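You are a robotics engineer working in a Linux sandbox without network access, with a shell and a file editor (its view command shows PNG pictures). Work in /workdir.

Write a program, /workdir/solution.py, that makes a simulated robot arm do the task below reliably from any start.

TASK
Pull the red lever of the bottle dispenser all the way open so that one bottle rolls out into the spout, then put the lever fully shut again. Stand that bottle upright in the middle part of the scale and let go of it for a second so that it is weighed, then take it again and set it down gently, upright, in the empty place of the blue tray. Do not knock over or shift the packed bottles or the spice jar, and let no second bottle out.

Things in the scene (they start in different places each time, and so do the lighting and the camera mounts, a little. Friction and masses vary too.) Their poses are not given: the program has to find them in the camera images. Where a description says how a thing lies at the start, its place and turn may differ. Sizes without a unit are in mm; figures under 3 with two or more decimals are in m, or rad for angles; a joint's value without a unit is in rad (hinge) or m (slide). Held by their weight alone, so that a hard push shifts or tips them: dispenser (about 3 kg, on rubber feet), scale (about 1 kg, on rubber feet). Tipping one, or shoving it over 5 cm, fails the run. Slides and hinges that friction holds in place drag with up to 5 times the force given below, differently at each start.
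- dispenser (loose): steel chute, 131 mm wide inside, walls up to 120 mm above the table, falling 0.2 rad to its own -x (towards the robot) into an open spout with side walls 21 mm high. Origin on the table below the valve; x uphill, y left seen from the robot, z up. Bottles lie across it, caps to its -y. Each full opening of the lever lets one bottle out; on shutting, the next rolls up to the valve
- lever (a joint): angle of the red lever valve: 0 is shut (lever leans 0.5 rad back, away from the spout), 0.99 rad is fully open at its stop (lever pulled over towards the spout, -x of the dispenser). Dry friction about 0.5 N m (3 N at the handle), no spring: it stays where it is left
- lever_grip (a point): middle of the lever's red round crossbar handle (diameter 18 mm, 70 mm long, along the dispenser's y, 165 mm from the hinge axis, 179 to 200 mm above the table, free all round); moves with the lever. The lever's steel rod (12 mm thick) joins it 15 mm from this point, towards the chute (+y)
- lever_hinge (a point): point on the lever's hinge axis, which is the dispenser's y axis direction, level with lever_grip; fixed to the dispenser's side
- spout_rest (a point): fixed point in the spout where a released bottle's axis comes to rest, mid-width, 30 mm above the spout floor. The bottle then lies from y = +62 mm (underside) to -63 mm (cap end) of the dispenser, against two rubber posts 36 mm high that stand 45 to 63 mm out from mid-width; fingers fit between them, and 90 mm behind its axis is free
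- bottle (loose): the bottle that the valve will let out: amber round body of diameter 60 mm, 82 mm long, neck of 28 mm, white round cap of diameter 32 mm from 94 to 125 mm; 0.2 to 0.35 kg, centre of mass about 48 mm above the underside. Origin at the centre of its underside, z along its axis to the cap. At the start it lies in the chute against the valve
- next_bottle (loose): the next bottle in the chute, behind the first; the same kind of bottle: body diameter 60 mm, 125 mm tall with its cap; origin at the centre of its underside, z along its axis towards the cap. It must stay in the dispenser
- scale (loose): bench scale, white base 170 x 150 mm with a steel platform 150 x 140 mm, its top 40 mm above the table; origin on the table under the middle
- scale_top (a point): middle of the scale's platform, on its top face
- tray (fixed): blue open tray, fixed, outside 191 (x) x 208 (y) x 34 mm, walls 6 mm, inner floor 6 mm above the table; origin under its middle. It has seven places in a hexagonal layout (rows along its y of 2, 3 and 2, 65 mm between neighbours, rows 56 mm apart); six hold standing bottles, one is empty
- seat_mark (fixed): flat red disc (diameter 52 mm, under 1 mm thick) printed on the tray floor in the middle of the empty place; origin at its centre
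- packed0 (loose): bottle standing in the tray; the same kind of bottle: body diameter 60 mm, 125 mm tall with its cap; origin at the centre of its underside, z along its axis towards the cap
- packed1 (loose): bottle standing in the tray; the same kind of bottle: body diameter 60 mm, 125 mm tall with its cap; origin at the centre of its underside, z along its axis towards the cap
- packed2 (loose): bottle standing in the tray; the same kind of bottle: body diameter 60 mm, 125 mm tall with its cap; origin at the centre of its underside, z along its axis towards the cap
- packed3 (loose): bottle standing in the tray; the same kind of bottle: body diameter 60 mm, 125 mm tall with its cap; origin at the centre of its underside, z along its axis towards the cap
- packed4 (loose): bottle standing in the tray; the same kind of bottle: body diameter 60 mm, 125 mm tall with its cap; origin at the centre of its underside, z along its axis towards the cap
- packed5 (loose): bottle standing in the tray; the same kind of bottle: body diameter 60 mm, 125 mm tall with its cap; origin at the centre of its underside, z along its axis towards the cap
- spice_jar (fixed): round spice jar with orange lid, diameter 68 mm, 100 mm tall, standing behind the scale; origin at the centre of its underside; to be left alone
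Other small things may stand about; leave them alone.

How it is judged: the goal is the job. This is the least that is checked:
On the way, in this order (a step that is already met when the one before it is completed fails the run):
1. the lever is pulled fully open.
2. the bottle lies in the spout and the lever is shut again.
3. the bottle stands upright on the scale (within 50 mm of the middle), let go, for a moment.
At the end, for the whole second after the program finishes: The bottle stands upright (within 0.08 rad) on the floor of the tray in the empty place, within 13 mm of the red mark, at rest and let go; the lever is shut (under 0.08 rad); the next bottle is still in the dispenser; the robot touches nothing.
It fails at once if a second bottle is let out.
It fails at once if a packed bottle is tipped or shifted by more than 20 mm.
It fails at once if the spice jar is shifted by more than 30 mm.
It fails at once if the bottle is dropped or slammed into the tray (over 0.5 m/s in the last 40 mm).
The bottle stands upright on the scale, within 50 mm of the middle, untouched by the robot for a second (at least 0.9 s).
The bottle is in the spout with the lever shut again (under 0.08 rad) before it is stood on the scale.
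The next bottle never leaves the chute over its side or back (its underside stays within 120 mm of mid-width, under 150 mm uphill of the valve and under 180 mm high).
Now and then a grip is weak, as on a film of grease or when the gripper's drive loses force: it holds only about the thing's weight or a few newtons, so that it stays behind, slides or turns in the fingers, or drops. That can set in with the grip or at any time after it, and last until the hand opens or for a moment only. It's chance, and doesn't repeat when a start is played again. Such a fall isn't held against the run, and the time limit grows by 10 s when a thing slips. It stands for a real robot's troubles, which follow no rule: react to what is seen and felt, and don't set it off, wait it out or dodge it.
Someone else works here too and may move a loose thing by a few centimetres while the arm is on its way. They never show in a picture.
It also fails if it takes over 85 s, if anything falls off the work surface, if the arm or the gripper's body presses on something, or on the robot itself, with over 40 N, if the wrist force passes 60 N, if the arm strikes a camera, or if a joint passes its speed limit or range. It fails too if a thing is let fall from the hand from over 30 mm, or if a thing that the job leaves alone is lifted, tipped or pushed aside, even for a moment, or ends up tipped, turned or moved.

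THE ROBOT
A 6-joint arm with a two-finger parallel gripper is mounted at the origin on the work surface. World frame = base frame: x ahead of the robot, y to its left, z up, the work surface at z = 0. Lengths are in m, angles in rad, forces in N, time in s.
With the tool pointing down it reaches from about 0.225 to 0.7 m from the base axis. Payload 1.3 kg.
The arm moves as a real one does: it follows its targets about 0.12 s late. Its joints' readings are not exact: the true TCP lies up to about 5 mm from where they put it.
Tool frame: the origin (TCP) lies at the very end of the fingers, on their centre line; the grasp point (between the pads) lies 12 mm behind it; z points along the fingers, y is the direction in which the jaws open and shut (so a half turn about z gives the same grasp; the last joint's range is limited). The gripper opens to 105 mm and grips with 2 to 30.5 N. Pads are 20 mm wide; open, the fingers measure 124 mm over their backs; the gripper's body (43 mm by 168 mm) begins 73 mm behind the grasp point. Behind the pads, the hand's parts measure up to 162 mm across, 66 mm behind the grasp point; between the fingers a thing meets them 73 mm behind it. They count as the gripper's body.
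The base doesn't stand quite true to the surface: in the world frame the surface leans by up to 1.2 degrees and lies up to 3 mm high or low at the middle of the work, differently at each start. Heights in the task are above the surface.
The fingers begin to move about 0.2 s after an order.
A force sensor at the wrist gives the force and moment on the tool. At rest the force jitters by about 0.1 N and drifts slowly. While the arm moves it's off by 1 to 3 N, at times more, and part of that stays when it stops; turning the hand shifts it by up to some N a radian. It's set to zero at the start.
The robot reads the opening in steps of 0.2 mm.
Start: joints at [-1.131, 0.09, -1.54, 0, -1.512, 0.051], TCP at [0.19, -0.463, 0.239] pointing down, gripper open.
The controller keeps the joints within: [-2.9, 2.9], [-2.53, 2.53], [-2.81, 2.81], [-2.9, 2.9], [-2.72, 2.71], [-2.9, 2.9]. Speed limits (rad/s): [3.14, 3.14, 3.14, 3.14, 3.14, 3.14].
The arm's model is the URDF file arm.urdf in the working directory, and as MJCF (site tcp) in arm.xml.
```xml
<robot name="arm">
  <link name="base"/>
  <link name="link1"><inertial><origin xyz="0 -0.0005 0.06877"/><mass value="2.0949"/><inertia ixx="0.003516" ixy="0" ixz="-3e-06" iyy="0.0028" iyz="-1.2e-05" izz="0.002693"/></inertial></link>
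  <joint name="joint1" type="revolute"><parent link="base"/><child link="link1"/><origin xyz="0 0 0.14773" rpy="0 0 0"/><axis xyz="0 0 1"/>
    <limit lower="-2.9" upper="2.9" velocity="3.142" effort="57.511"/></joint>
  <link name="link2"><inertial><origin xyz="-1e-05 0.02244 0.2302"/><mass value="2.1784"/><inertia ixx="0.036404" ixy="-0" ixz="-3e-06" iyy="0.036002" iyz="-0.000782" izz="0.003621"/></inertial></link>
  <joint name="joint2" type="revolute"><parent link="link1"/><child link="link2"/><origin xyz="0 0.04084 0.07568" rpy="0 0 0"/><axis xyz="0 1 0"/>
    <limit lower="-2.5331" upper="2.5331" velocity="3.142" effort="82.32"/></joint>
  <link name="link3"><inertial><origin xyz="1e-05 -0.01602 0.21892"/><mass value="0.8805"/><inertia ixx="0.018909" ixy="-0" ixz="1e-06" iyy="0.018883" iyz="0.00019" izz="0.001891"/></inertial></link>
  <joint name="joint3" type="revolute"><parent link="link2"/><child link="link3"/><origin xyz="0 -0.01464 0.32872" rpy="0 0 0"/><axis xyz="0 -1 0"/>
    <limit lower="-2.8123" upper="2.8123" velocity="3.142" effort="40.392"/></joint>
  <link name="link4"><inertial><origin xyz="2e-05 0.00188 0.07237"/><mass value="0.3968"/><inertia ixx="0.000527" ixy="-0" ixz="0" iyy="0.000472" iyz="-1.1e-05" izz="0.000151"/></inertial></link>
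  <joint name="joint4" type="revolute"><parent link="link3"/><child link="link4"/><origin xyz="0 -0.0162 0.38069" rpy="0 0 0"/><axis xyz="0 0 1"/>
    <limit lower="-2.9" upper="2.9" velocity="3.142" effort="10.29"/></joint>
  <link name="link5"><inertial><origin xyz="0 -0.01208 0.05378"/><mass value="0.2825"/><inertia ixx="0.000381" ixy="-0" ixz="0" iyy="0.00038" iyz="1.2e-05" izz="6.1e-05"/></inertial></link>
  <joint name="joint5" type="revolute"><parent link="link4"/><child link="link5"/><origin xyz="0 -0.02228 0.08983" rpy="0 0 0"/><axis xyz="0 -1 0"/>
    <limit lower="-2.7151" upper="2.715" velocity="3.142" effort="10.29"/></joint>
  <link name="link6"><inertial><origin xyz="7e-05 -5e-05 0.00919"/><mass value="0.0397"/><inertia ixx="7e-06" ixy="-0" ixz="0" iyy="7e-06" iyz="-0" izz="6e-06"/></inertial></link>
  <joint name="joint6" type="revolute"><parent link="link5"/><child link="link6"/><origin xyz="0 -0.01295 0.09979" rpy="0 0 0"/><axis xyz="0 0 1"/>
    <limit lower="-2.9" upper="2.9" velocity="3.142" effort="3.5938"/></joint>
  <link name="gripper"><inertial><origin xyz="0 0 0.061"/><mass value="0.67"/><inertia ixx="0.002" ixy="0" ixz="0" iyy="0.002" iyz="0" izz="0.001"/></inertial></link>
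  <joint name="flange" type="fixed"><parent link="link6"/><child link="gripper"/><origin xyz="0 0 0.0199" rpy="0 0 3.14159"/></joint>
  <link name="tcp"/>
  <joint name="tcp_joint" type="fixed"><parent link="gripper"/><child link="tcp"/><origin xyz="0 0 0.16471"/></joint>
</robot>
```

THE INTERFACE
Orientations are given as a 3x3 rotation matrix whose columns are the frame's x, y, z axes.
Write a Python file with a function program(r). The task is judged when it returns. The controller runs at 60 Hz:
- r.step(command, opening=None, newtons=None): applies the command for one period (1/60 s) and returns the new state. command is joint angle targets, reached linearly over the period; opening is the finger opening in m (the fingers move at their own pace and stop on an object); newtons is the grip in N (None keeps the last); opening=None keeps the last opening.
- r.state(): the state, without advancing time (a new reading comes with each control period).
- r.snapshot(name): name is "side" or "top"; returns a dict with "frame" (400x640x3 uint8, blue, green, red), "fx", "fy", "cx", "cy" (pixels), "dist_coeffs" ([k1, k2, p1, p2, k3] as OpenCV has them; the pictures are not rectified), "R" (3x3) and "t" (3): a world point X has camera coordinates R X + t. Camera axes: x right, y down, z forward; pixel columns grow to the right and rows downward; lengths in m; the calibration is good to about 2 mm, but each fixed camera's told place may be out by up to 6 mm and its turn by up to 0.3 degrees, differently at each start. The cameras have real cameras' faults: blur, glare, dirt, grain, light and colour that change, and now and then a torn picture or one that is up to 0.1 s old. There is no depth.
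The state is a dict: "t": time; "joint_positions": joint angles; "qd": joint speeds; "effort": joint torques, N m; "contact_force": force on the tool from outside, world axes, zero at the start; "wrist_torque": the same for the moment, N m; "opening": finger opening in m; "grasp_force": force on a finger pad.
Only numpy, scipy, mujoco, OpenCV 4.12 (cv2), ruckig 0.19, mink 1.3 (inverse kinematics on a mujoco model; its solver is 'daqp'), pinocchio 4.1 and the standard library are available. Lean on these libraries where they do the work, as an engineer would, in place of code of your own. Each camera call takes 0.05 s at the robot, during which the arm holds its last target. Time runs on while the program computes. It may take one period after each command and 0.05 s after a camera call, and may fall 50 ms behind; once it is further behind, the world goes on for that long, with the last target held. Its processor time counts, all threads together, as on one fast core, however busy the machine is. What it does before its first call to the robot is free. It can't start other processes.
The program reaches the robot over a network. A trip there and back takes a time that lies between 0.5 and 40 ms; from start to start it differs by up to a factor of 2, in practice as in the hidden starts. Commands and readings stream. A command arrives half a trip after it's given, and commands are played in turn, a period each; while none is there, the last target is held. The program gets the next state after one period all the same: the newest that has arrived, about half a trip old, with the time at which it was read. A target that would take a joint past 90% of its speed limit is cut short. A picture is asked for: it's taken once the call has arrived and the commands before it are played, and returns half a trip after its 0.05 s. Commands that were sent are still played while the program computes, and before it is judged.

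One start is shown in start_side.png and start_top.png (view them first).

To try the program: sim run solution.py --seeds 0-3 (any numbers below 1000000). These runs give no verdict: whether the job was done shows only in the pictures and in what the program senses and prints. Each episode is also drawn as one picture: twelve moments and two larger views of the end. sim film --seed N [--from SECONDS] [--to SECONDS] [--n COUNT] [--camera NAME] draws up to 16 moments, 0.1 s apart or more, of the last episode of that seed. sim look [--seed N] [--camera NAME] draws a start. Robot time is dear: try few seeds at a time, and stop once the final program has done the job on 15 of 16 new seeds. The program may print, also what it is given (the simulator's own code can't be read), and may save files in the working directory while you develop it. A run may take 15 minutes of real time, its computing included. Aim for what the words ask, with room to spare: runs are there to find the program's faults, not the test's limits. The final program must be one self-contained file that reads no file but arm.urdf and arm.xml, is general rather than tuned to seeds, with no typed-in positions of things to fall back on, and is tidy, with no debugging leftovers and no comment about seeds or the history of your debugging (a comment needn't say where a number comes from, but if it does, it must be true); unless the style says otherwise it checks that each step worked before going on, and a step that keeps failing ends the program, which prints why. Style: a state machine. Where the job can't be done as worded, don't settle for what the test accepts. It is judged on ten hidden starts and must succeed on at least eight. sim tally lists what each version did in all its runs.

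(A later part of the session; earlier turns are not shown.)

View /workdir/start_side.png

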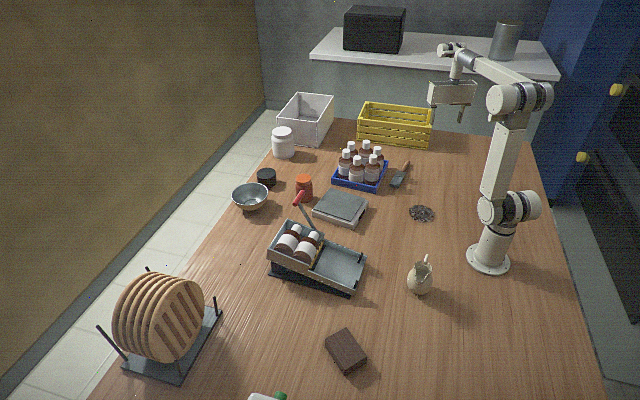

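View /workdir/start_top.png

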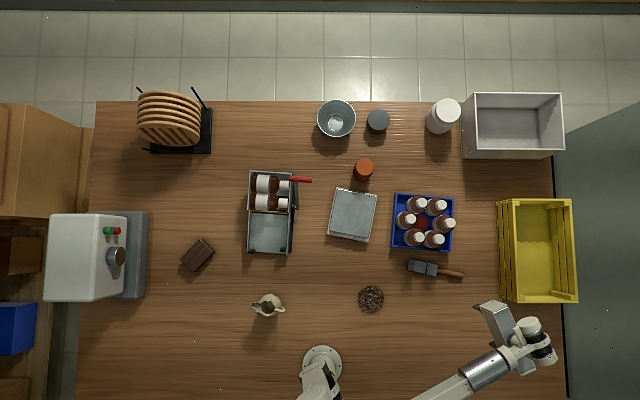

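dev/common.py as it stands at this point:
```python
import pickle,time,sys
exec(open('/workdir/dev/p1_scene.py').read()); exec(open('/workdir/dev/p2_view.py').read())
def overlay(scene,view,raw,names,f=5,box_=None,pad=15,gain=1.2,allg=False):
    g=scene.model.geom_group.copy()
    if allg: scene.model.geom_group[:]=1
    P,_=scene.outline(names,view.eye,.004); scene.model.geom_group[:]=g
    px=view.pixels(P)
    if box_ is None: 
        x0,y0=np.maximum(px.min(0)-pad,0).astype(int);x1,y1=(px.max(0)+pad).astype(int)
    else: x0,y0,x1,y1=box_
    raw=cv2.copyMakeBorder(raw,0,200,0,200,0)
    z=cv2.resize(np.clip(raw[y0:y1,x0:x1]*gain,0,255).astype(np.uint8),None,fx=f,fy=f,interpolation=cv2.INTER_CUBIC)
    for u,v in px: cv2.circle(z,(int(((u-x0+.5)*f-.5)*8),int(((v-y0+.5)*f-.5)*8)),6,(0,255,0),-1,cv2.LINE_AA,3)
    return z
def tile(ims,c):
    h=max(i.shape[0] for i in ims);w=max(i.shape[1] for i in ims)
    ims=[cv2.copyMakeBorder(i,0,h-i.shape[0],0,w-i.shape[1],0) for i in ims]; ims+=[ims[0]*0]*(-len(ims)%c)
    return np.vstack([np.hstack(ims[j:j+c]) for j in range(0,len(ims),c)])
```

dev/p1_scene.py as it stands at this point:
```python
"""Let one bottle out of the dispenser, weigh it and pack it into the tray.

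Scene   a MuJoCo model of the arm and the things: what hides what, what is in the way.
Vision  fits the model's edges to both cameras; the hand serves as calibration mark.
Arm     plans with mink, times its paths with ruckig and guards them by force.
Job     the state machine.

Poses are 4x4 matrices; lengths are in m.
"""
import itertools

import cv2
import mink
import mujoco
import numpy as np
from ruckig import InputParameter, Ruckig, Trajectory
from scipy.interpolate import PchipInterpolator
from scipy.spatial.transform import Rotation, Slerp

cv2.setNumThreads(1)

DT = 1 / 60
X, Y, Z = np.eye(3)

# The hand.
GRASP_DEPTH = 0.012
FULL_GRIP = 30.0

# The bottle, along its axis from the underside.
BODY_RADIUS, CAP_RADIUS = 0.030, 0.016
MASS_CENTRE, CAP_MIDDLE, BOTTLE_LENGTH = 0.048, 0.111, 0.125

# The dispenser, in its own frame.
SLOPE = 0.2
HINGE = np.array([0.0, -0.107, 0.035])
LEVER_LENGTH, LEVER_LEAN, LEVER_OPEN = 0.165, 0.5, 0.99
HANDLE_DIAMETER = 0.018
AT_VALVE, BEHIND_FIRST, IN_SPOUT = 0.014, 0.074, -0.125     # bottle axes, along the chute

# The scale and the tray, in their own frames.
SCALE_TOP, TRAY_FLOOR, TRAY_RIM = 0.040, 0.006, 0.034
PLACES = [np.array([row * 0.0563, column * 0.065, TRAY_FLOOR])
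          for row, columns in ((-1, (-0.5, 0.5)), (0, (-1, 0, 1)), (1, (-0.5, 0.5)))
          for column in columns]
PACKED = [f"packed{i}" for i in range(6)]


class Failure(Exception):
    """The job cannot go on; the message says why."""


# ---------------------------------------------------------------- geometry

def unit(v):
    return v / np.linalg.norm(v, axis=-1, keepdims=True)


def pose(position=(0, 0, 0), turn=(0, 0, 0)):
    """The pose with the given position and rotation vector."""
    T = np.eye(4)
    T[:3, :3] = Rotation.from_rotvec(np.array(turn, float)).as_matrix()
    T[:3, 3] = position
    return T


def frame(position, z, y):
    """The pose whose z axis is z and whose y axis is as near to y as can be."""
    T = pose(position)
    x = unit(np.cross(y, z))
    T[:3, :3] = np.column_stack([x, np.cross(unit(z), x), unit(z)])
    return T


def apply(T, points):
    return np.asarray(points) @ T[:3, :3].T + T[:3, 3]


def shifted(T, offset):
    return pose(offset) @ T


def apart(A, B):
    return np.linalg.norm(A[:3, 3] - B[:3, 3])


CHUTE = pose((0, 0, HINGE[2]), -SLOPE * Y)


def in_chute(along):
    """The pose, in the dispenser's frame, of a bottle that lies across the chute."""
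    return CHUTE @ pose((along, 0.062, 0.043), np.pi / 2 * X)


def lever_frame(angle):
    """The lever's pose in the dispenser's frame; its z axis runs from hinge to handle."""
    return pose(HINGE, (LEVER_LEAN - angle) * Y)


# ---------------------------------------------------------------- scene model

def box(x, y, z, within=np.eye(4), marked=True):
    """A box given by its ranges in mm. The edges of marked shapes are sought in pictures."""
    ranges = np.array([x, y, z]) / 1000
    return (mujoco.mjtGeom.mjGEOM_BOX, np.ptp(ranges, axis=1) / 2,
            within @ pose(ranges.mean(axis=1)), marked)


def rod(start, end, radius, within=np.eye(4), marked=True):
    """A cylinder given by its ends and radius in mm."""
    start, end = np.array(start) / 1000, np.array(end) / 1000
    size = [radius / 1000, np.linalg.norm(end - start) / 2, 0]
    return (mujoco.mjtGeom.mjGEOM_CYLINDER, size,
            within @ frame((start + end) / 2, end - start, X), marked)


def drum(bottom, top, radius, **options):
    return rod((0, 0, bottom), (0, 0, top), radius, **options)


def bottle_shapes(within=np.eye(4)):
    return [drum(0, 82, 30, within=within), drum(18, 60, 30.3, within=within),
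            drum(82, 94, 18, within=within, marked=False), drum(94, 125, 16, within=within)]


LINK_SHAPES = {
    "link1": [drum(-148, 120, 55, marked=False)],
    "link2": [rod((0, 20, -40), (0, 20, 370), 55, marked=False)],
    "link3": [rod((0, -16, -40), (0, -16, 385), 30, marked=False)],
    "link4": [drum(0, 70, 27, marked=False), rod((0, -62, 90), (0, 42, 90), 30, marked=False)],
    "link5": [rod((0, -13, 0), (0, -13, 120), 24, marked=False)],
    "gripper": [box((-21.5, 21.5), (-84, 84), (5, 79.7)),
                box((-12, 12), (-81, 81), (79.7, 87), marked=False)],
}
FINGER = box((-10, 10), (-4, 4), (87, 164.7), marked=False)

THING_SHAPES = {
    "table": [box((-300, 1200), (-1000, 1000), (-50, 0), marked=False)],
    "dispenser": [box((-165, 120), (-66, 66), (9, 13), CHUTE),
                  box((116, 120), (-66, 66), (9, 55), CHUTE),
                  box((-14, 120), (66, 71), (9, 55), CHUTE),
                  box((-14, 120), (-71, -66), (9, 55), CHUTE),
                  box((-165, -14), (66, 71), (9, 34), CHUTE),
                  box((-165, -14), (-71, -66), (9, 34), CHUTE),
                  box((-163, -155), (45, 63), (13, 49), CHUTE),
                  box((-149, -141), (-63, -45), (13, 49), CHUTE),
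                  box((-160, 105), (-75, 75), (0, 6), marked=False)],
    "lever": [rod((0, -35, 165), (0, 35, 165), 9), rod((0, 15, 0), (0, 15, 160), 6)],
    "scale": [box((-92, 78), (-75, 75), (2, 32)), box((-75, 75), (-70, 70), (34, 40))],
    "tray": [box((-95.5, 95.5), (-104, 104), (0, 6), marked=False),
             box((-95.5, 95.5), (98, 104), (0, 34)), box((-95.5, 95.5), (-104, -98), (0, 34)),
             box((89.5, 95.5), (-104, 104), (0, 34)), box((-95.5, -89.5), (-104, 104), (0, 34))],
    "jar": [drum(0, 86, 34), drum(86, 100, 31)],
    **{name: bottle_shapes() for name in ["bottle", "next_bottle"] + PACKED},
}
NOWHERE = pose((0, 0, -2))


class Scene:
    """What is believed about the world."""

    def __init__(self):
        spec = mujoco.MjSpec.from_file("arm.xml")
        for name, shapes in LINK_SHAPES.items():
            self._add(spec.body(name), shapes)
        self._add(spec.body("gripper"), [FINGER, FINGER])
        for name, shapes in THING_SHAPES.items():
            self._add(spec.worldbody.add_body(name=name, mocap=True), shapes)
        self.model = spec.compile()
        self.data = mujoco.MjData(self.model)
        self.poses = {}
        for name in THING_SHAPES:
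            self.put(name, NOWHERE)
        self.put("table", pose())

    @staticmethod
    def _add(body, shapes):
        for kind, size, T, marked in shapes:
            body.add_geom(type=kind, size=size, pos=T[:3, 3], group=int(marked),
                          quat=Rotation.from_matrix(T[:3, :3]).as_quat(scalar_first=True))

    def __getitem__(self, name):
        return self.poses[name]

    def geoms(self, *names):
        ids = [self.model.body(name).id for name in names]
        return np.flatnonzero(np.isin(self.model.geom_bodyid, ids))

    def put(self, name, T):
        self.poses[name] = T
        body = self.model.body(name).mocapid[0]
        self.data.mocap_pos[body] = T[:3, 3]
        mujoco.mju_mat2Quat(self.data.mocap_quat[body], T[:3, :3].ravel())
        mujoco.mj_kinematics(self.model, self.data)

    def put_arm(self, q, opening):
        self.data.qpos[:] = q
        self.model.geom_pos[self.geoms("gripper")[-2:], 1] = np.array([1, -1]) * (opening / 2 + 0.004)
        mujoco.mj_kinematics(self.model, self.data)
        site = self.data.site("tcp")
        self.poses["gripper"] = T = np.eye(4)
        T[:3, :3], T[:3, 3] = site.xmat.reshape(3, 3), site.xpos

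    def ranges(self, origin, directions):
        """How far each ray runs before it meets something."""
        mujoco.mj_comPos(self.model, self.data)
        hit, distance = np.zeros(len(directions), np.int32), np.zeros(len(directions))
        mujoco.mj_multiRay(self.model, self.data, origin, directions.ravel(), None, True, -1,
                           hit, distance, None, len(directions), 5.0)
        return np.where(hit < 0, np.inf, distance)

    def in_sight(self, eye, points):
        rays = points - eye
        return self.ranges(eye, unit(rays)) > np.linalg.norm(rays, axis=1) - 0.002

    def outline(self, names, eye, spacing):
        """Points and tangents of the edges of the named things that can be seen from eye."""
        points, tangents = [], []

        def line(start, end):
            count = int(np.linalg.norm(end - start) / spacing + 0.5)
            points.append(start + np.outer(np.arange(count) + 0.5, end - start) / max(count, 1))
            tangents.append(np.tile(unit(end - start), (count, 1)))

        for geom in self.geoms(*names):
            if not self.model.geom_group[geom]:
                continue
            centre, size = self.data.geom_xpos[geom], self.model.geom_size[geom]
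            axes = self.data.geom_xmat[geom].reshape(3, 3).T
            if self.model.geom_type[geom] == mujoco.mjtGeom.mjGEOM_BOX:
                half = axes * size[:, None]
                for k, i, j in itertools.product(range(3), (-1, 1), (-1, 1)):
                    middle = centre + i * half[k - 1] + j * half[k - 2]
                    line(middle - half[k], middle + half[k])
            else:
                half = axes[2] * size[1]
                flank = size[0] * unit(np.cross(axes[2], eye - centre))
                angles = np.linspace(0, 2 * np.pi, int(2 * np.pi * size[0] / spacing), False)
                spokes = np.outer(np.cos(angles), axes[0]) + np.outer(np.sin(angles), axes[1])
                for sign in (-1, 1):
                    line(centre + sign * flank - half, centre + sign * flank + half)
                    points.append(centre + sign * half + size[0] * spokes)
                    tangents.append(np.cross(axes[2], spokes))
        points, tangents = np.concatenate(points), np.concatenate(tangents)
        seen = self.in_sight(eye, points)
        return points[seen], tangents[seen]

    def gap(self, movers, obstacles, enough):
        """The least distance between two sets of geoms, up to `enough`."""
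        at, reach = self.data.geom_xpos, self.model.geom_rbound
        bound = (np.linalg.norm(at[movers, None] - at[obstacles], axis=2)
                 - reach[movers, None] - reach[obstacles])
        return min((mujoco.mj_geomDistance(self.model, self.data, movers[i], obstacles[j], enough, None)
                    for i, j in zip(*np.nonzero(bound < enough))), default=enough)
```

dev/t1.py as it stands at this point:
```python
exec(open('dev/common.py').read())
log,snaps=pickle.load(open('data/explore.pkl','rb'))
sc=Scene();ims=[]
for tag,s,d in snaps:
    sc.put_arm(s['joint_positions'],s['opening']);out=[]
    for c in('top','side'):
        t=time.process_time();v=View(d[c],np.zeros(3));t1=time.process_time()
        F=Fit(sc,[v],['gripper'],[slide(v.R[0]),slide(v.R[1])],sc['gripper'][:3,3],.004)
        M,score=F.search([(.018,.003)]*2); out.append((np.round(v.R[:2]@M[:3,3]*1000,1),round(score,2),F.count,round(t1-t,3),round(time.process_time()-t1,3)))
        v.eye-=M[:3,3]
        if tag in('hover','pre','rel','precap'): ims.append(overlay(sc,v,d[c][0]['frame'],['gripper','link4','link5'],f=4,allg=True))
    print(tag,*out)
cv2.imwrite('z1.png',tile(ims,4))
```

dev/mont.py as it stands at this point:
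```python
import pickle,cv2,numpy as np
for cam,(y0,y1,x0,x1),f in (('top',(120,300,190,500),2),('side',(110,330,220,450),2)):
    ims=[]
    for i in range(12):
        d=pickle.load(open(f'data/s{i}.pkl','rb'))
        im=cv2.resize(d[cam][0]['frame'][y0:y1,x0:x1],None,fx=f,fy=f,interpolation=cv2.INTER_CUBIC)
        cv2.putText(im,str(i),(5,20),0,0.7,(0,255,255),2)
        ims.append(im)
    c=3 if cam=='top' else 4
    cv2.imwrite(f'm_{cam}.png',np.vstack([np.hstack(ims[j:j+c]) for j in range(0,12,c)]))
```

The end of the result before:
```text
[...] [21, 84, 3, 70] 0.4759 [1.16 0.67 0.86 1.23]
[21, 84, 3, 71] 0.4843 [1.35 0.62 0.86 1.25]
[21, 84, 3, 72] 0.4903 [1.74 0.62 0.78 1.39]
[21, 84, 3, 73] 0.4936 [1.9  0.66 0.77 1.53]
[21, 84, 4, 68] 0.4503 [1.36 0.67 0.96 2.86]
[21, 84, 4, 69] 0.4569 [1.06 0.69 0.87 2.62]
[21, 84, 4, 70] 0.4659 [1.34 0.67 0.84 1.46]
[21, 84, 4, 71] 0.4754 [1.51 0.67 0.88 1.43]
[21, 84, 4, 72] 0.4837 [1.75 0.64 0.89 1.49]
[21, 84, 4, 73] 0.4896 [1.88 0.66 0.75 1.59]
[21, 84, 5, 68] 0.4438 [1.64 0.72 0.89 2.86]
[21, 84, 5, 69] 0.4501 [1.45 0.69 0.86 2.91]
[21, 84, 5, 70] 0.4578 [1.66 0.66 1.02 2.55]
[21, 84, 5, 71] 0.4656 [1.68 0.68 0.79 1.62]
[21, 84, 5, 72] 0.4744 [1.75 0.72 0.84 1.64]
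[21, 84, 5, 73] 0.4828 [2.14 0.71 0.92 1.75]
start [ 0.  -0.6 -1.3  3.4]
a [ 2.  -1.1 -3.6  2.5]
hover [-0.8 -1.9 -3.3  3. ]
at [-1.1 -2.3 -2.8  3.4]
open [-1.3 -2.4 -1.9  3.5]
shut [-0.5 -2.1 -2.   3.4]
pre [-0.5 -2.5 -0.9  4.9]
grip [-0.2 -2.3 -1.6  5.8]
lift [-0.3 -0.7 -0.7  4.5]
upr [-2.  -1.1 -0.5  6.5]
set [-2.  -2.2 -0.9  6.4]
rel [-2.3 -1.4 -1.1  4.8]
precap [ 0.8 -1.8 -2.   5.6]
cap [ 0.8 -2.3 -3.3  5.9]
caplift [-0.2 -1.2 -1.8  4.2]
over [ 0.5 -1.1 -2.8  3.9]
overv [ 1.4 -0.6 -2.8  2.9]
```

```bash
cd /workdir; python3 - <<'E'
s=open('dev/p1_scene.py').read()
s=s.replace('box((-21.5, 21.5), (-84, 84), (5, 79.7))','box((-21.2, 21.2), (-84, 84), (0, 72))').replace('box((-12, 12), (-81, 81), (79.7, 87), marked=False)','box((-14, 14), (-81, 81), (72, 87), marked=False)')
s=s.replace('rod((0, -62, 90), (0, 42, 90), 30','rod((0, -58, 90), (0, 38, 90), 26').replace('drum(0, 70, 27','drum(0, 70, 24').replace('(0, -13, 120), 24','(0, -13, 120), 22')
open('dev/p1_scene.py','w').write(s)
E
cat > dev/t3.py <<'E'
exec(open('dev/common.py').read())
Q0=[-1.1315,.0909,-1.5415,0,-1.5115,.0505]
def put_group(sc,name,T):
    sc.put(name,T)
    if name=='dispenser':
        sc.put('lever',T@lever_frame(0));sc.put('bottle',T@in_chute(AT_VALVE));sc.put('next_bottle',T@in_chute(BEHIND_FIRST));return [name,'lever','bottle','next_bottle']
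    if name=='tray':
        for n,p in zip(PACKED,PLACES[:3]+PLACES[4:]): sc.put(n,T@pose(p))
        return [name]+PACKED
    return [name]
res={};ims={n:[] for n in('dispenser','tray','scale','jar')}
for i in range(12):
    d=pickle.load(open(f'data/s{i}.pkl','rb'));sc=Scene();sc.put_arm(Q0,.105)
    vs=[View(d[c][:2],np.zeros(3)) for c in('top','side')];o=[]
    for v in vs:
        F=Fit(sc,[v],['gripper'],[slide(v.R[0]),slide(v.R[1])],sc['gripper'][:3,3],.004)
        M,score=F.search([(.018,.003)]*2);v.eye-=M[:3,3];o.append((np.round(v.R[:2]@M[:3,3]*1000,1),round(float(score),2)))
    print(i,o)
    for name in ('dispenser','tray','scale','jar'):
        t=time.process_time();cands=[]
        for y in(-.33,0,.33):
            T=pose((.5,y,0));names=put_group(sc,name,T)
            F=Fit(sc,vs,names,[slide(X),slide(Y),spin(Z)],T[:3,3])
            M,score=F.search([(.25,.01),(.17,.01),(.42 if name!='jar' else 0,.07)],6);cands.append((score,M@T))
        cands.sort(key=lambda c:-c[0]);T=cands[0][1];t1=time.process_time()
        put_group(sc,name,T)
        M,score=Fit(sc,vs,names,[slide(X),slide(Y),slide(Z),spin(Z)],T[:3,3]).search([(.004,.004)]*3+[(.03,.03)],1);T=M@T;put_group(sc,name,T)
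        print('  ',name,np.round(T[:3,3]*1000,1),round(np.arctan2(T[1,0],T[0,0]),3),round(score,2),[round(float(c[0]),2) for c in cands],round(t1-t,2),round(time.process_time()-t1,2))
        res[i,name]=T
        ims[name]+=[overlay(sc,v,d[c][0]['frame'],names,f=3,pad=6,gain=1) for v,c in zip(vs,('top','side'))]
    res[i,'eyes']=[v.eye for v in vs]
for n in ims: cv2.imwrite(f'o_{n}.png',tile(ims[n],6))
pickle.dump(res,open('data/res.pkl','wb'))
E
OMP_NUM_THREADS=1 OPENBLAS_NUM_THREADS=1 python3 dev/t3.py
```

View /workdir/o_dispenser.png

```text
0 [(array([-1.2, -4.4]), 0.5), (array([-2.3,  3. ]), 0.48)]
   dispenser [527.1 267.7   4.6] 0.13 0.44 [0.42, 0.22, 0.19] 5.16 0.08
   tray [ 568.6 -275.6   -2.5] -0.051 0.44 [0.44, 0.22, 0.21] 3.49 0.09
   scale [632.2 -51.4  -1.4] -0.135 0.46 [0.47, 0.38, 0.37] 2.82 0.03
   jar [ 508.1 -298.1   -8.5] 0.083 0.47 [0.43, 0.41, 0.29] 0.2 0.02
1 [(array([-9.3,  2.1]), 0.48), (array([ 0.6, -1.7]), 0.44)]
   dispenser [604.8 134.1  -5.1] -0.022 0.43 [0.41, 0.4, 0.22] 3.26 0.08
   tray [ 509.4 -385.6   -1. ] -0.136 0.46 [0.45, 0.2, 0.2] 3.17 0.07
   scale [ 462.3 -110.7   -2.5] -0.019 0.48 [0.5, 0.38, 0.38] 2.63 0.04
   jar [ 458.1 -334.6   -8. ] 0.181 0.47 [0.45, 0.41, 0.38] 0.2 0.02
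2 [(array([ 0.8, -6.1]), 0.48), (array([-12.7,   3. ]), 0.51)]
   dispenser [551.6 168.6   2.9] 0.063 0.52 [0.49, 0.49, 0.24] 2.83 0.07
   tray [ 506.9 -286.    -4.2] -0.192 0.5 [0.49, 0.27, 0.22] 2.59 0.08
   scale [ 5.23e+02 -5.09e+01  5.00e-01] 0.042 0.54 [0.55, 0.44, 0.43] 2.05 0.02
   jar [577.5 126.   -2. ] 0.022 0.54 [0.46, 0.43, 0.42] 0.17 0.01
3 [(array([ 5.9, -0.8]), 0.53), (array([ 0.9, -8. ]), 0.48)]
   dispenser [474.5 302.8  -8.8] -0.108 0.47 [0.42, 0.22, 0.2] 2.71 0.06
   tray [ 427.9 -229.7  -10.1] -0.129 0.49 [0.43, 0.28, 0.22] 3.12 0.14
   scale [518.6  36.6  -8.5] 0.179 0.51 [0.47, 0.36, 0.35] 2.58 0.04
   jar [477.2 332.6   1.1] -0.066 0.46 [0.49, 0.41, 0.4] 0.2 0.02
4 [(array([-1.6,  3.8]), 0.49), (array([-5.4,  2.3]), 0.4)]
   dispenser [496.9 324.2  -0.5] 0.069 0.44 [0.44, 0.21, 0.17] 3.31 0.05
   tray [ 625.6 -300.6   -2.1] 0.077 0.46 [0.45, 0.22, 0.22] 2.93 0.06
   scale [433.4 105.1   1.4] -0.038 0.43 [0.42, 0.35, 0.33] 2.31 0.03
   jar [503.5 344.6   2.1] 0.018 0.47 [0.47, 0.38, 0.38] 0.2 0.01
5 [(array([-2.7, -0. ]), 0.42), (array([-3.6,  0.5]), 0.48)]
   dispenser [546.9 318.7   2.5] -0.112 0.48 [0.48, 0.21, 0.17] 3.45 0.07
   tray [ 625.4 -312.5   -8.2] -0.274 0.44 [0.41, 0.22, 0.2] 3.55 0.09
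   scale [568.4 -65.3  -3.4] 0.139 0.51 [0.51, 0.4, 0.38] 2.89 0.03
   jar [542.1 283.6  -9.1] -0.018 0.53 [0.46, 0.43, 0.28] 0.2 0.01
6 [(array([3.9, 0.7]), 0.53), (array([ 0.4, -2.2]), 0.4)]
   dispenser [526.3 267.    2.4] 0.192 0.43 [0.43, 0.22, 0.22] 3.01 0.08
   tray [ 5.419e+02 -3.500e+02 -2.000e-01] -0.038 0.43 [0.43, 0.23, 0.21] 3.17 0.08
   scale [427.2  52.2   1.5] 0.113 0.53 [0.52, 0.36, 0.34] 1.85 0.02
   jar [ 538.5 -412.6   -9. ] -0.022 0.43 [0.47, 0.42, 0.38] 0.15 0.01
7 [(array([ 2.6, -0.6]), 0.54), (array([-5.9, -2.1]), 0.45)]
   dispenser [508.2 326.3   2.2] -0.033 0.44 [0.43, 0.22, 0.21] 2.75 0.08
   tray [ 668.2 -226.1   -4.1] 0.293 0.47 [0.46, 0.28, 0.22] 2.77 0.07
   scale [565.   91.1   0. ] 0.022 0.45 [0.43, 0.38, 0.32] 2.39 0.02
   jar [507.4 294.2  -3.5] -0.006 0.5 [0.49, 0.42, 0.41] 0.15 0.01
8 [(array([ 4.4, -0.1]), 0.55), (array([ 2.5, -8.9]), 0.5)]
   dispenser [593.6 189.8  -5. ] 0.15 0.48 [0.46, 0.46, 0.21] 2.6 0.06
   tray [ 458.8 -315.2   -1.8] 0.088 0.41 [0.4, 0.22, 0.21] 2.28 0.06
   scale [433.6 -73.8  -1.4] -0.019 0.51 [0.52, 0.42, 0.38] 2.0 0.02
   jar [622.6 152.4  -0.8] 0.166 0.45 [0.43, 0.43, 0.41] 0.26 0.02
9 [(array([-3.9, -7.4]), 0.38), (array([-10.5,   7.8]), 0.46)]
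   dispenser [547.5 285.1  -5.4] 0.1 0.46 [0.45, 0.23, 0.21] 3.04 0.06
   tray [ 574.8 -276.1   -4. ] 0.15 0.45 [0.44, 0.32, 0.22] 2.72 0.05
   scale [424.8  47.1  -0.9] 0.116 0.49 [0.49, 0.38, 0.37] 2.56 0.03
   jar [ 510.1 -241.7    5.5] 0.172 0.48 [0.5, 0.43, 0.4] 0.23 0.02
10 [(array([-0.5, -0.6]), 0.51), (array([-2.4,  4. ]), 0.45)]
   dispenser [503.1 234.5   0.8] 0.036 0.46 [0.46, 0.23, 0.22] 2.98 0.05
   tray [ 450.  -316.7   -3.1] 0.248 0.48 [0.46, 0.22, 0.21] 2.32 0.08
   scale [498.2   5.4  -1.2] 0.164 0.53 [0.5, 0.44, 0.39] 1.96 0.02
   jar [ 387.4 -290.3  -10.4] 0.203 0.43 [0.45, 0.41, 0.4] 0.16 0.01
11 [(array([3.7, 4.4]), 0.12), (array([-8.9, -5.3]), 0.35)]
   dispenser [504.4 334.4  -1. ] -0.082 0.44 [0.44, 0.17, 0.15] 3.12 0.1
   tray [ 498.5 -165.8   -2.6] 0.029 0.38 [0.38, 0.37, 0.2] 2.59 0.07
   scale [494.9  46.7  -3.6] 0.119 0.48 [0.46, 0.35, 0.29] 1.93 0.04
   jar [5.104e+02 3.536e+02 2.000e-01] 0.172 0.47 [0.45, 0.35, 0.34] 0.14 0.01
```

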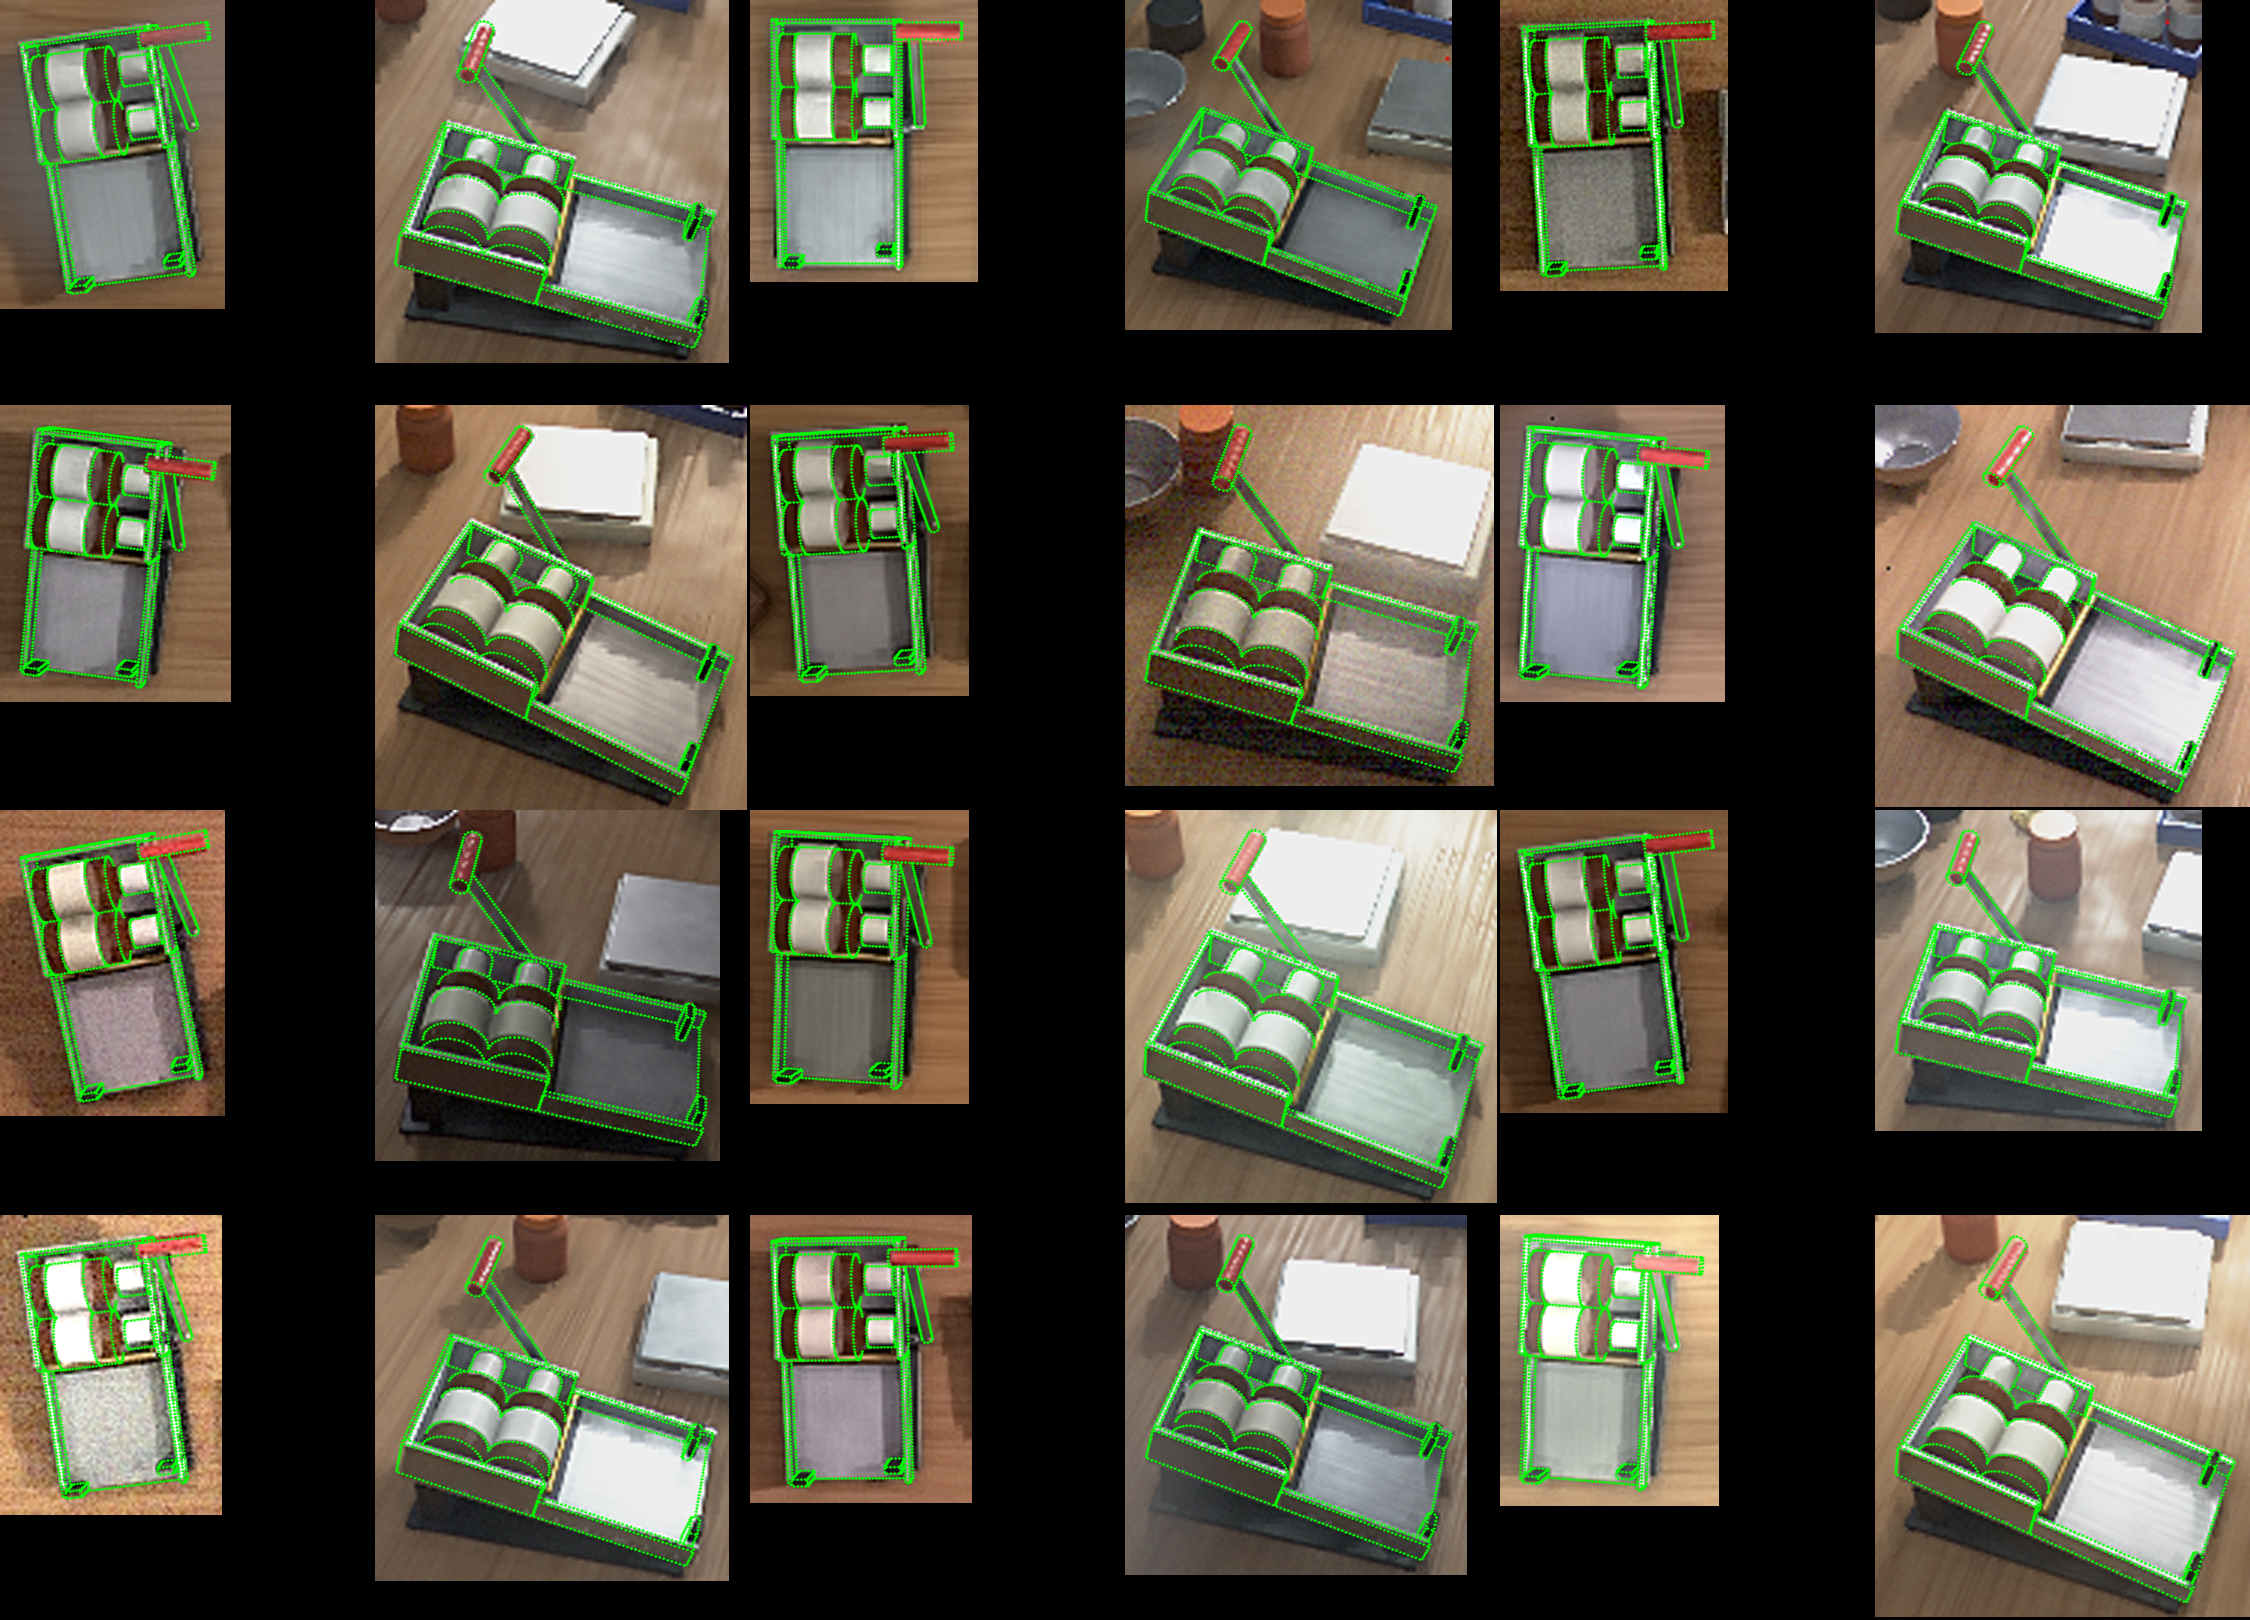

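```bash
cd /workdir; cat > dev/t4.py <<'E'
exec(open('dev/common.py').read())
exec(open('dev/t3.py').read().split('res={}')[0].split('\n',1)[1])
res=pickle.load(open('data/res.pkl','rb'))
D={}
for i in range(12):
    d=pickle.load(open(f'data/s{i}.pkl','rb'));vs=[View(d[c],np.zeros(3)) for c in('top','side')]
    for v,e in zip(vs,res[i,'eyes']): v.eye=e
    D[i]=vs
P=dict(l0=18,l1=60,sh=82,c0=94,by=62,u1=14,u2=74,w=43,back=120,end=-165,step=-14,hi=55,lo=34,wo=71,fl=13,bot=9,hy=-107,hz=35,hx=0,sx0=-92,sx1=78,sz=32,sz0=2,pz=34)
def build(p):
    globals().update(p)
    global in_chute,AT_VALVE,BEHIND_FIRST
    in_chute=lambda a:CHUTE@pose((a,by/1000,w/1000),np.pi/2*X);AT_VALVE=u1/1000;BEHIND_FIRST=u2/1000;HINGE[:]=np.array([hx,hy,hz])/1000
    for n in ['bottle','next_bottle']+PACKED: THING_SHAPES[n]=[drum(0,sh,30),drum(l0,l1,30.3),drum(sh,c0,18,marked=False),drum(c0,125,16)]
    THING_SHAPES['dispenser'][:6]=[box((end,back),(-66,66),(bot,fl),CHUTE),box((back-4,back),(-66,66),(bot,hi),CHUTE),box((step,back),(66,wo),(bot,hi),CHUTE),box((step,back),(-wo,-66),(bot,hi),CHUTE),box((end,step),(66,wo),(bot,lo),CHUTE),box((end,step),(-wo,-66),(bot,lo),CHUTE)]
    THING_SHAPES['scale']=[box((sx0,sx1),(-75,75),(sz0,sz)),box((-75,75),(-70,70),(pz,40))]
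def run(p,objs):
    build(p);sc=Scene();sc.put_arm(Q0,.1);tot=0;n=0
    for i,vs in D.items():
        for name in objs:
            T=res[i,name];names=put_group(sc,name,T)
            for v in vs:
                F=Fit(sc,[v],names,[slide(v.R[0]),slide(v.R[1])],T[:3,3],.003)
                tot+=F.climb(np.zeros(2),[.001,.001],2)[1];n+=1
    return tot/n
for k in P:
    objs=['scale'] if k in('sx0','sx1','sz','sz0','pz') else ['dispenser','tray'] if k in('l0','l1','sh','c0') else ['dispenser']
    vals=P[k]+np.array([-4,-3,-2,-1,0,1,2,3,4]); vals=[x for x in vals if not(k=='wo' and x<68 or k=='bot' and x>=P['fl'] or k=='fl' and x<=P['bot'])]
    r=[run({**P,k:x},objs) for x in vals];print(k,P[k],'->',vals[int(np.argmax(r))],np.round((np.array(r)-max(r))*1000,1),flush=True)
    if k in('l0','l1'): P[k]=vals[int(np.argmax(r))]
E
OMP_NUM_THREADS=1 OPENBLAS_NUM_THREADS=1 python3 dev/t4.py
```

View /workdir/o_tray.png

```text
l0 18 -> 20 [-5.8 -4.1 -2.6 -1.4 -0.6 -0.2  0.  -0.2 -0.7]
l1 60 -> 61 [-3.5 -2.2 -1.2 -0.6 -0.1  0.  -0.3 -0.7 -1.6]
sh 82 -> 81 [-1.  -0.3 -0.2  0.  -0.2 -0.8 -1.7 -3.  -4.5]
c0 94 -> 96 [-3.5 -2.4 -1.6 -1.  -0.5 -0.1  0.  -0.1 -0.6]
by 62 -> 62 [-12.   -6.5  -2.9  -0.5   0.   -0.9  -2.6  -5.7 -10.4]
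u1 14 -> 17 [-19.9 -17.6 -15.3 -13.   -6.9  -2.6  -0.7   0.   -0.3]
u2 74 -> 73 [-7.7 -5.3 -2.3  0.  -0.4 -2.8 -1.7 -1.1 -1. ]
w 43 -> 42 [-1.6 -0.7 -0.1  0.  -0.1 -0.6 -1.7 -3.3 -5. ]
back 120 -> 118 [ -1.4  -0.3   0.   -0.7  -1.4  -2.8  -5.   -7.4 -11.3]
end -165 -> -166 [-4.3 -2.5 -1.   0.  -0.  -0.3 -1.6 -3.6 -5.7]
step -14 -> -14 [-2.8 -1.7 -0.6 -0.2  0.  -0.  -0.8 -2.1 -3.4]
hi 55 -> 59 [-7.1 -5.  -4.2 -2.9 -1.9 -1.9 -0.9 -0.   0. ]
lo 34 -> 33 [-1.2 -0.3 -0.2  0.  -0.2 -1.4 -2.4 -3.5 -5.4]
wo 71 -> 72 [ -5.7  -2.5  -1.1  -0.4   0.   -1.7  -8.2 -17.9]
fl 13 -> 13 [-11.4  -0.5  -0.2   0.   -0.   -0.9  -1.1  -1.1]
bot 9 -> 9 [ -2.4  -0.8  -0.8  -1.    0.   -0.9  -1.9 -11. ]
hy -107 -> -107 [-5.7 -3.6 -1.9 -0.7  0.  -0.1 -0.6 -1.5 -2.9]
hz 35 -> 34 [-0.9 -0.4 -0.1  0.  -0.  -0.3 -0.7 -1.4 -2.2]
hx 0 -> -2 [ -1.7  -0.3   0.   -0.4  -1.7  -3.6  -5.9  -8.1 -10.2]
sx0 -92 -> -90 [-29.1 -21.5 -14.7  -9.   -4.3  -1.4   0.   -0.5  -2.6]
sx1 78 -> 78 [ -2.7  -2.8  -0.3  -0.1   0.   -1.4  -4.2  -8.  -13.2]
sz 32 -> 36 [ -9.1  -7.9  -7.5  -8.3  -8.4  -8.9 -11.4 -12.1   0. ]
sz0 2 -> -2 [ 0.  -0.3 -3.8 -2.3 -2.7 -2.3 -1.  -1.1 -1.4]
pz 34 -> 30 [  0.  -11.7 -10.5  -6.8  -5.   -4.2  -0.5  -1.4  -1.6]
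```

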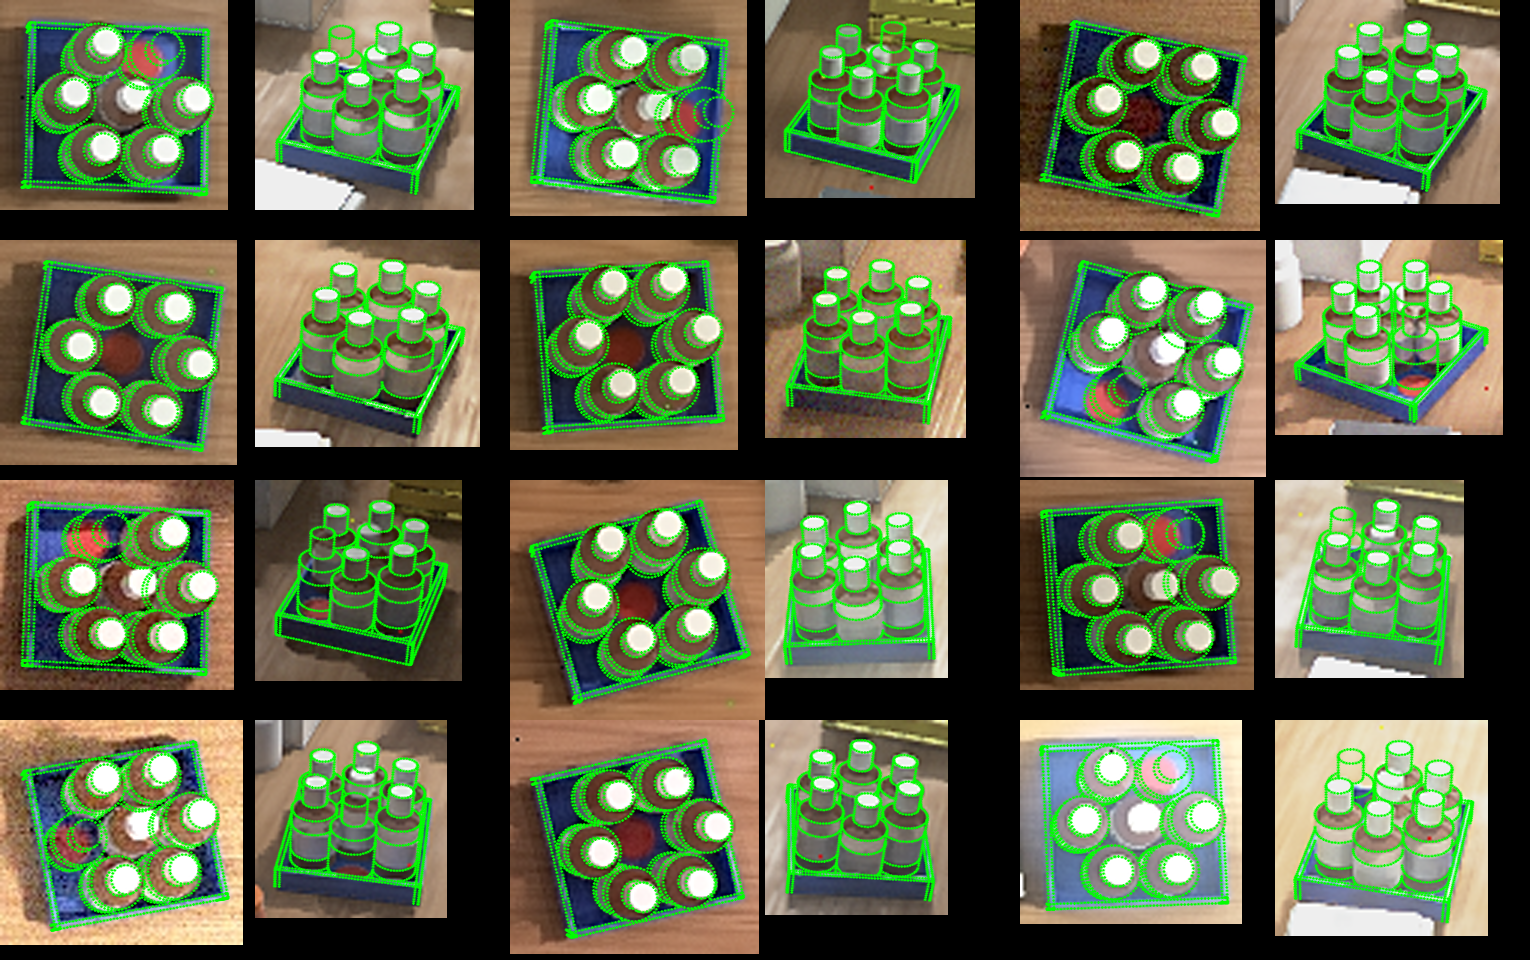

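```bash
cd /workdir; cat > dev/t5.py <<'E'
import pickle,cv2,numpy as np
sets=[(i,c,[s['frame'] for s in pickle.load(open(f'data/s{i}.pkl','rb'))[c]]) for i in range(12) for c in('top','side')]
log,snaps=pickle.load(open('data/explore.pkl','rb'))
sets+=[(t,c,[s['frame'] for s in d[c]]) for t,s,d in snaps for c in d]
for i,c,fr in sets:
    g=[cv2.GaussianBlur(f.astype(np.float32).mean(2),None,1.5) for f in fr]
    print(i,c,[round(float(x.mean()),1) for x in g],[round(float(np.abs(a-b*a.mean()/b.mean()).mean(1).max()),1) for a,b in zip(g,g[1:])], round(float(np.std(fr[0].astype(float)-fr[1])/1.41),1))
E
python3 dev/t5.py
```

```text
0 top [116.5, 116.5, 116.5, 116.5] [0.2, 0.2, 0.2] 1.0
0 side [100.0, 98.9, 96.8, 98.9] [0.4, 0.7, 0.7] 1.4
1 top [121.3, 121.3, 121.3, 121.3] [0.3, 0.4, 0.3] 1.2
1 side [93.7, 93.0, 92.6, 89.9] [1.5, 1.6, 5.0] 1.7
2 top [96.6, 95.5, 95.8, 96.4] [7.5, 7.7, 7.4] 7.7
2 side [101.9, 95.3, 100.4, 97.1] [2.2, 1.6, 1.1] 2.3
3 top [103.8, 103.9, 103.9, 103.9] [1.2, 0.7, 0.9] 2.3
3 side [98.6, 94.6, 94.0, 94.6] [1.3, 0.6, 0.7] 2.8
4 top [99.3, 97.8, 97.4, 98.1] [11.7, 3.4, 11.3] 5.1
4 side [90.1, 85.4, 85.8, 83.6] [3.5, 6.2, 3.7] 8.8
5 top [138.8, 138.8, 138.8, 138.8] [0.2, 0.2, 0.2] 0.9
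5 side [138.1, 138.0, 137.9, 137.7] [1.0, 1.6, 1.4] 3.8
6 top [92.7, 93.9, 94.1, 93.5] [10.5, 4.4, 10.5] 10.0
6 side [72.8, 71.5, 72.9, 72.2] [2.8, 9.3, 2.4] 2.5
7 top [107.2, 107.1, 106.9, 107.2] [1.7, 1.9, 2.0] 1.3
7 side [118.1, 118.6, 114.1, 118.1] [5.7, 5.4, 5.4] 2.9
8 top [77.7, 78.3, 79.3, 78.7] [3.9, 13.4, 4.1] 2.4
8 side [101.4, 103.2, 101.4, 100.1] [0.8, 0.9, 0.7] 1.9
9 top [166.2, 166.2, 166.1, 166.3] [4.4, 4.2, 4.2] 12.7
9 side [104.2, 104.1, 104.0, 104.2] [2.4, 2.3, 2.4] 1.7
10 top [117.6, 117.6, 117.6, 117.6] [0.7, 0.7, 0.7] 2.2
10 side [102.7, 105.9, 106.6, 94.9] [4.6, 4.9, 15.5] 2.4
11 top [180.2, 189.1, 182.4, 181.4] [54.4, 52.4, 54.5] 22.9
11 side [123.2, 127.9, 118.4, 123.5] [47.5, 49.1, 41.9] 19.4
start side [98.2, 94.9] [10.6] 4.4
start top [117.6, 117.5] [0.7] 2.2
a side [102.2, 95.5] [17.0] 8.0
a top [118.8, 118.8] [0.7] 2.3
hover side [97.6, 102.9] [18.0] 7.7
hover top [117.0, 117.0] [0.7] 2.2
at side [97.7, 101.6] [16.5] 7.5
at top [117.5, 117.5] [0.6] 2.1
open side [97.7, 102.4] [17.8] 7.7
open top [118.3, 118.3] [0.7] 2.2
shut side [98.5, 102.1] [18.1] 7.6
shut top [117.0, 117.0] [0.7] 2.2
pre side [97.0, 100.7] [16.5] 7.2
pre top [118.4, 118.4] [0.6] 2.2
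grip side [99.9, 100.4] [17.2] 7.4
grip top [118.7, 118.7] [0.8] 2.2
lift side [103.0, 96.7] [17.7] 8.1
lift top [118.4, 118.4] [0.9] 2.2
upr side [100.1, 98.6] [18.1] 7.4
upr top [117.9, 117.9] [0.7] 2.2
set side [103.9, 96.7] [17.7] 8.1
set top [117.9, 117.8] [0.7] 2.2
rel side [101.2, 97.7] [18.2] 7.6
rel top [117.0, 117.1] [0.7] 2.2
precap side [98.0, 100.1] [16.6] 7.6
precap top [118.1, 118.1] [0.9] 2.4
cap side [97.1, 100.1] [17.8] 7.5
cap top [118.0, 118.1] [0.7] 2.2
caplift side [98.0, 101.0] [16.5] 7.5
caplift top [118.2, 118.2] [1.0] 2.2
over side [102.4, 98.4] [17.5] 7.9
over top [118.8, 118.8] [0.9] 2.4
overv side [98.9, 100.2] [17.2] 7.4
overv top [118.9, 118.9] [0.7] 2.3
```

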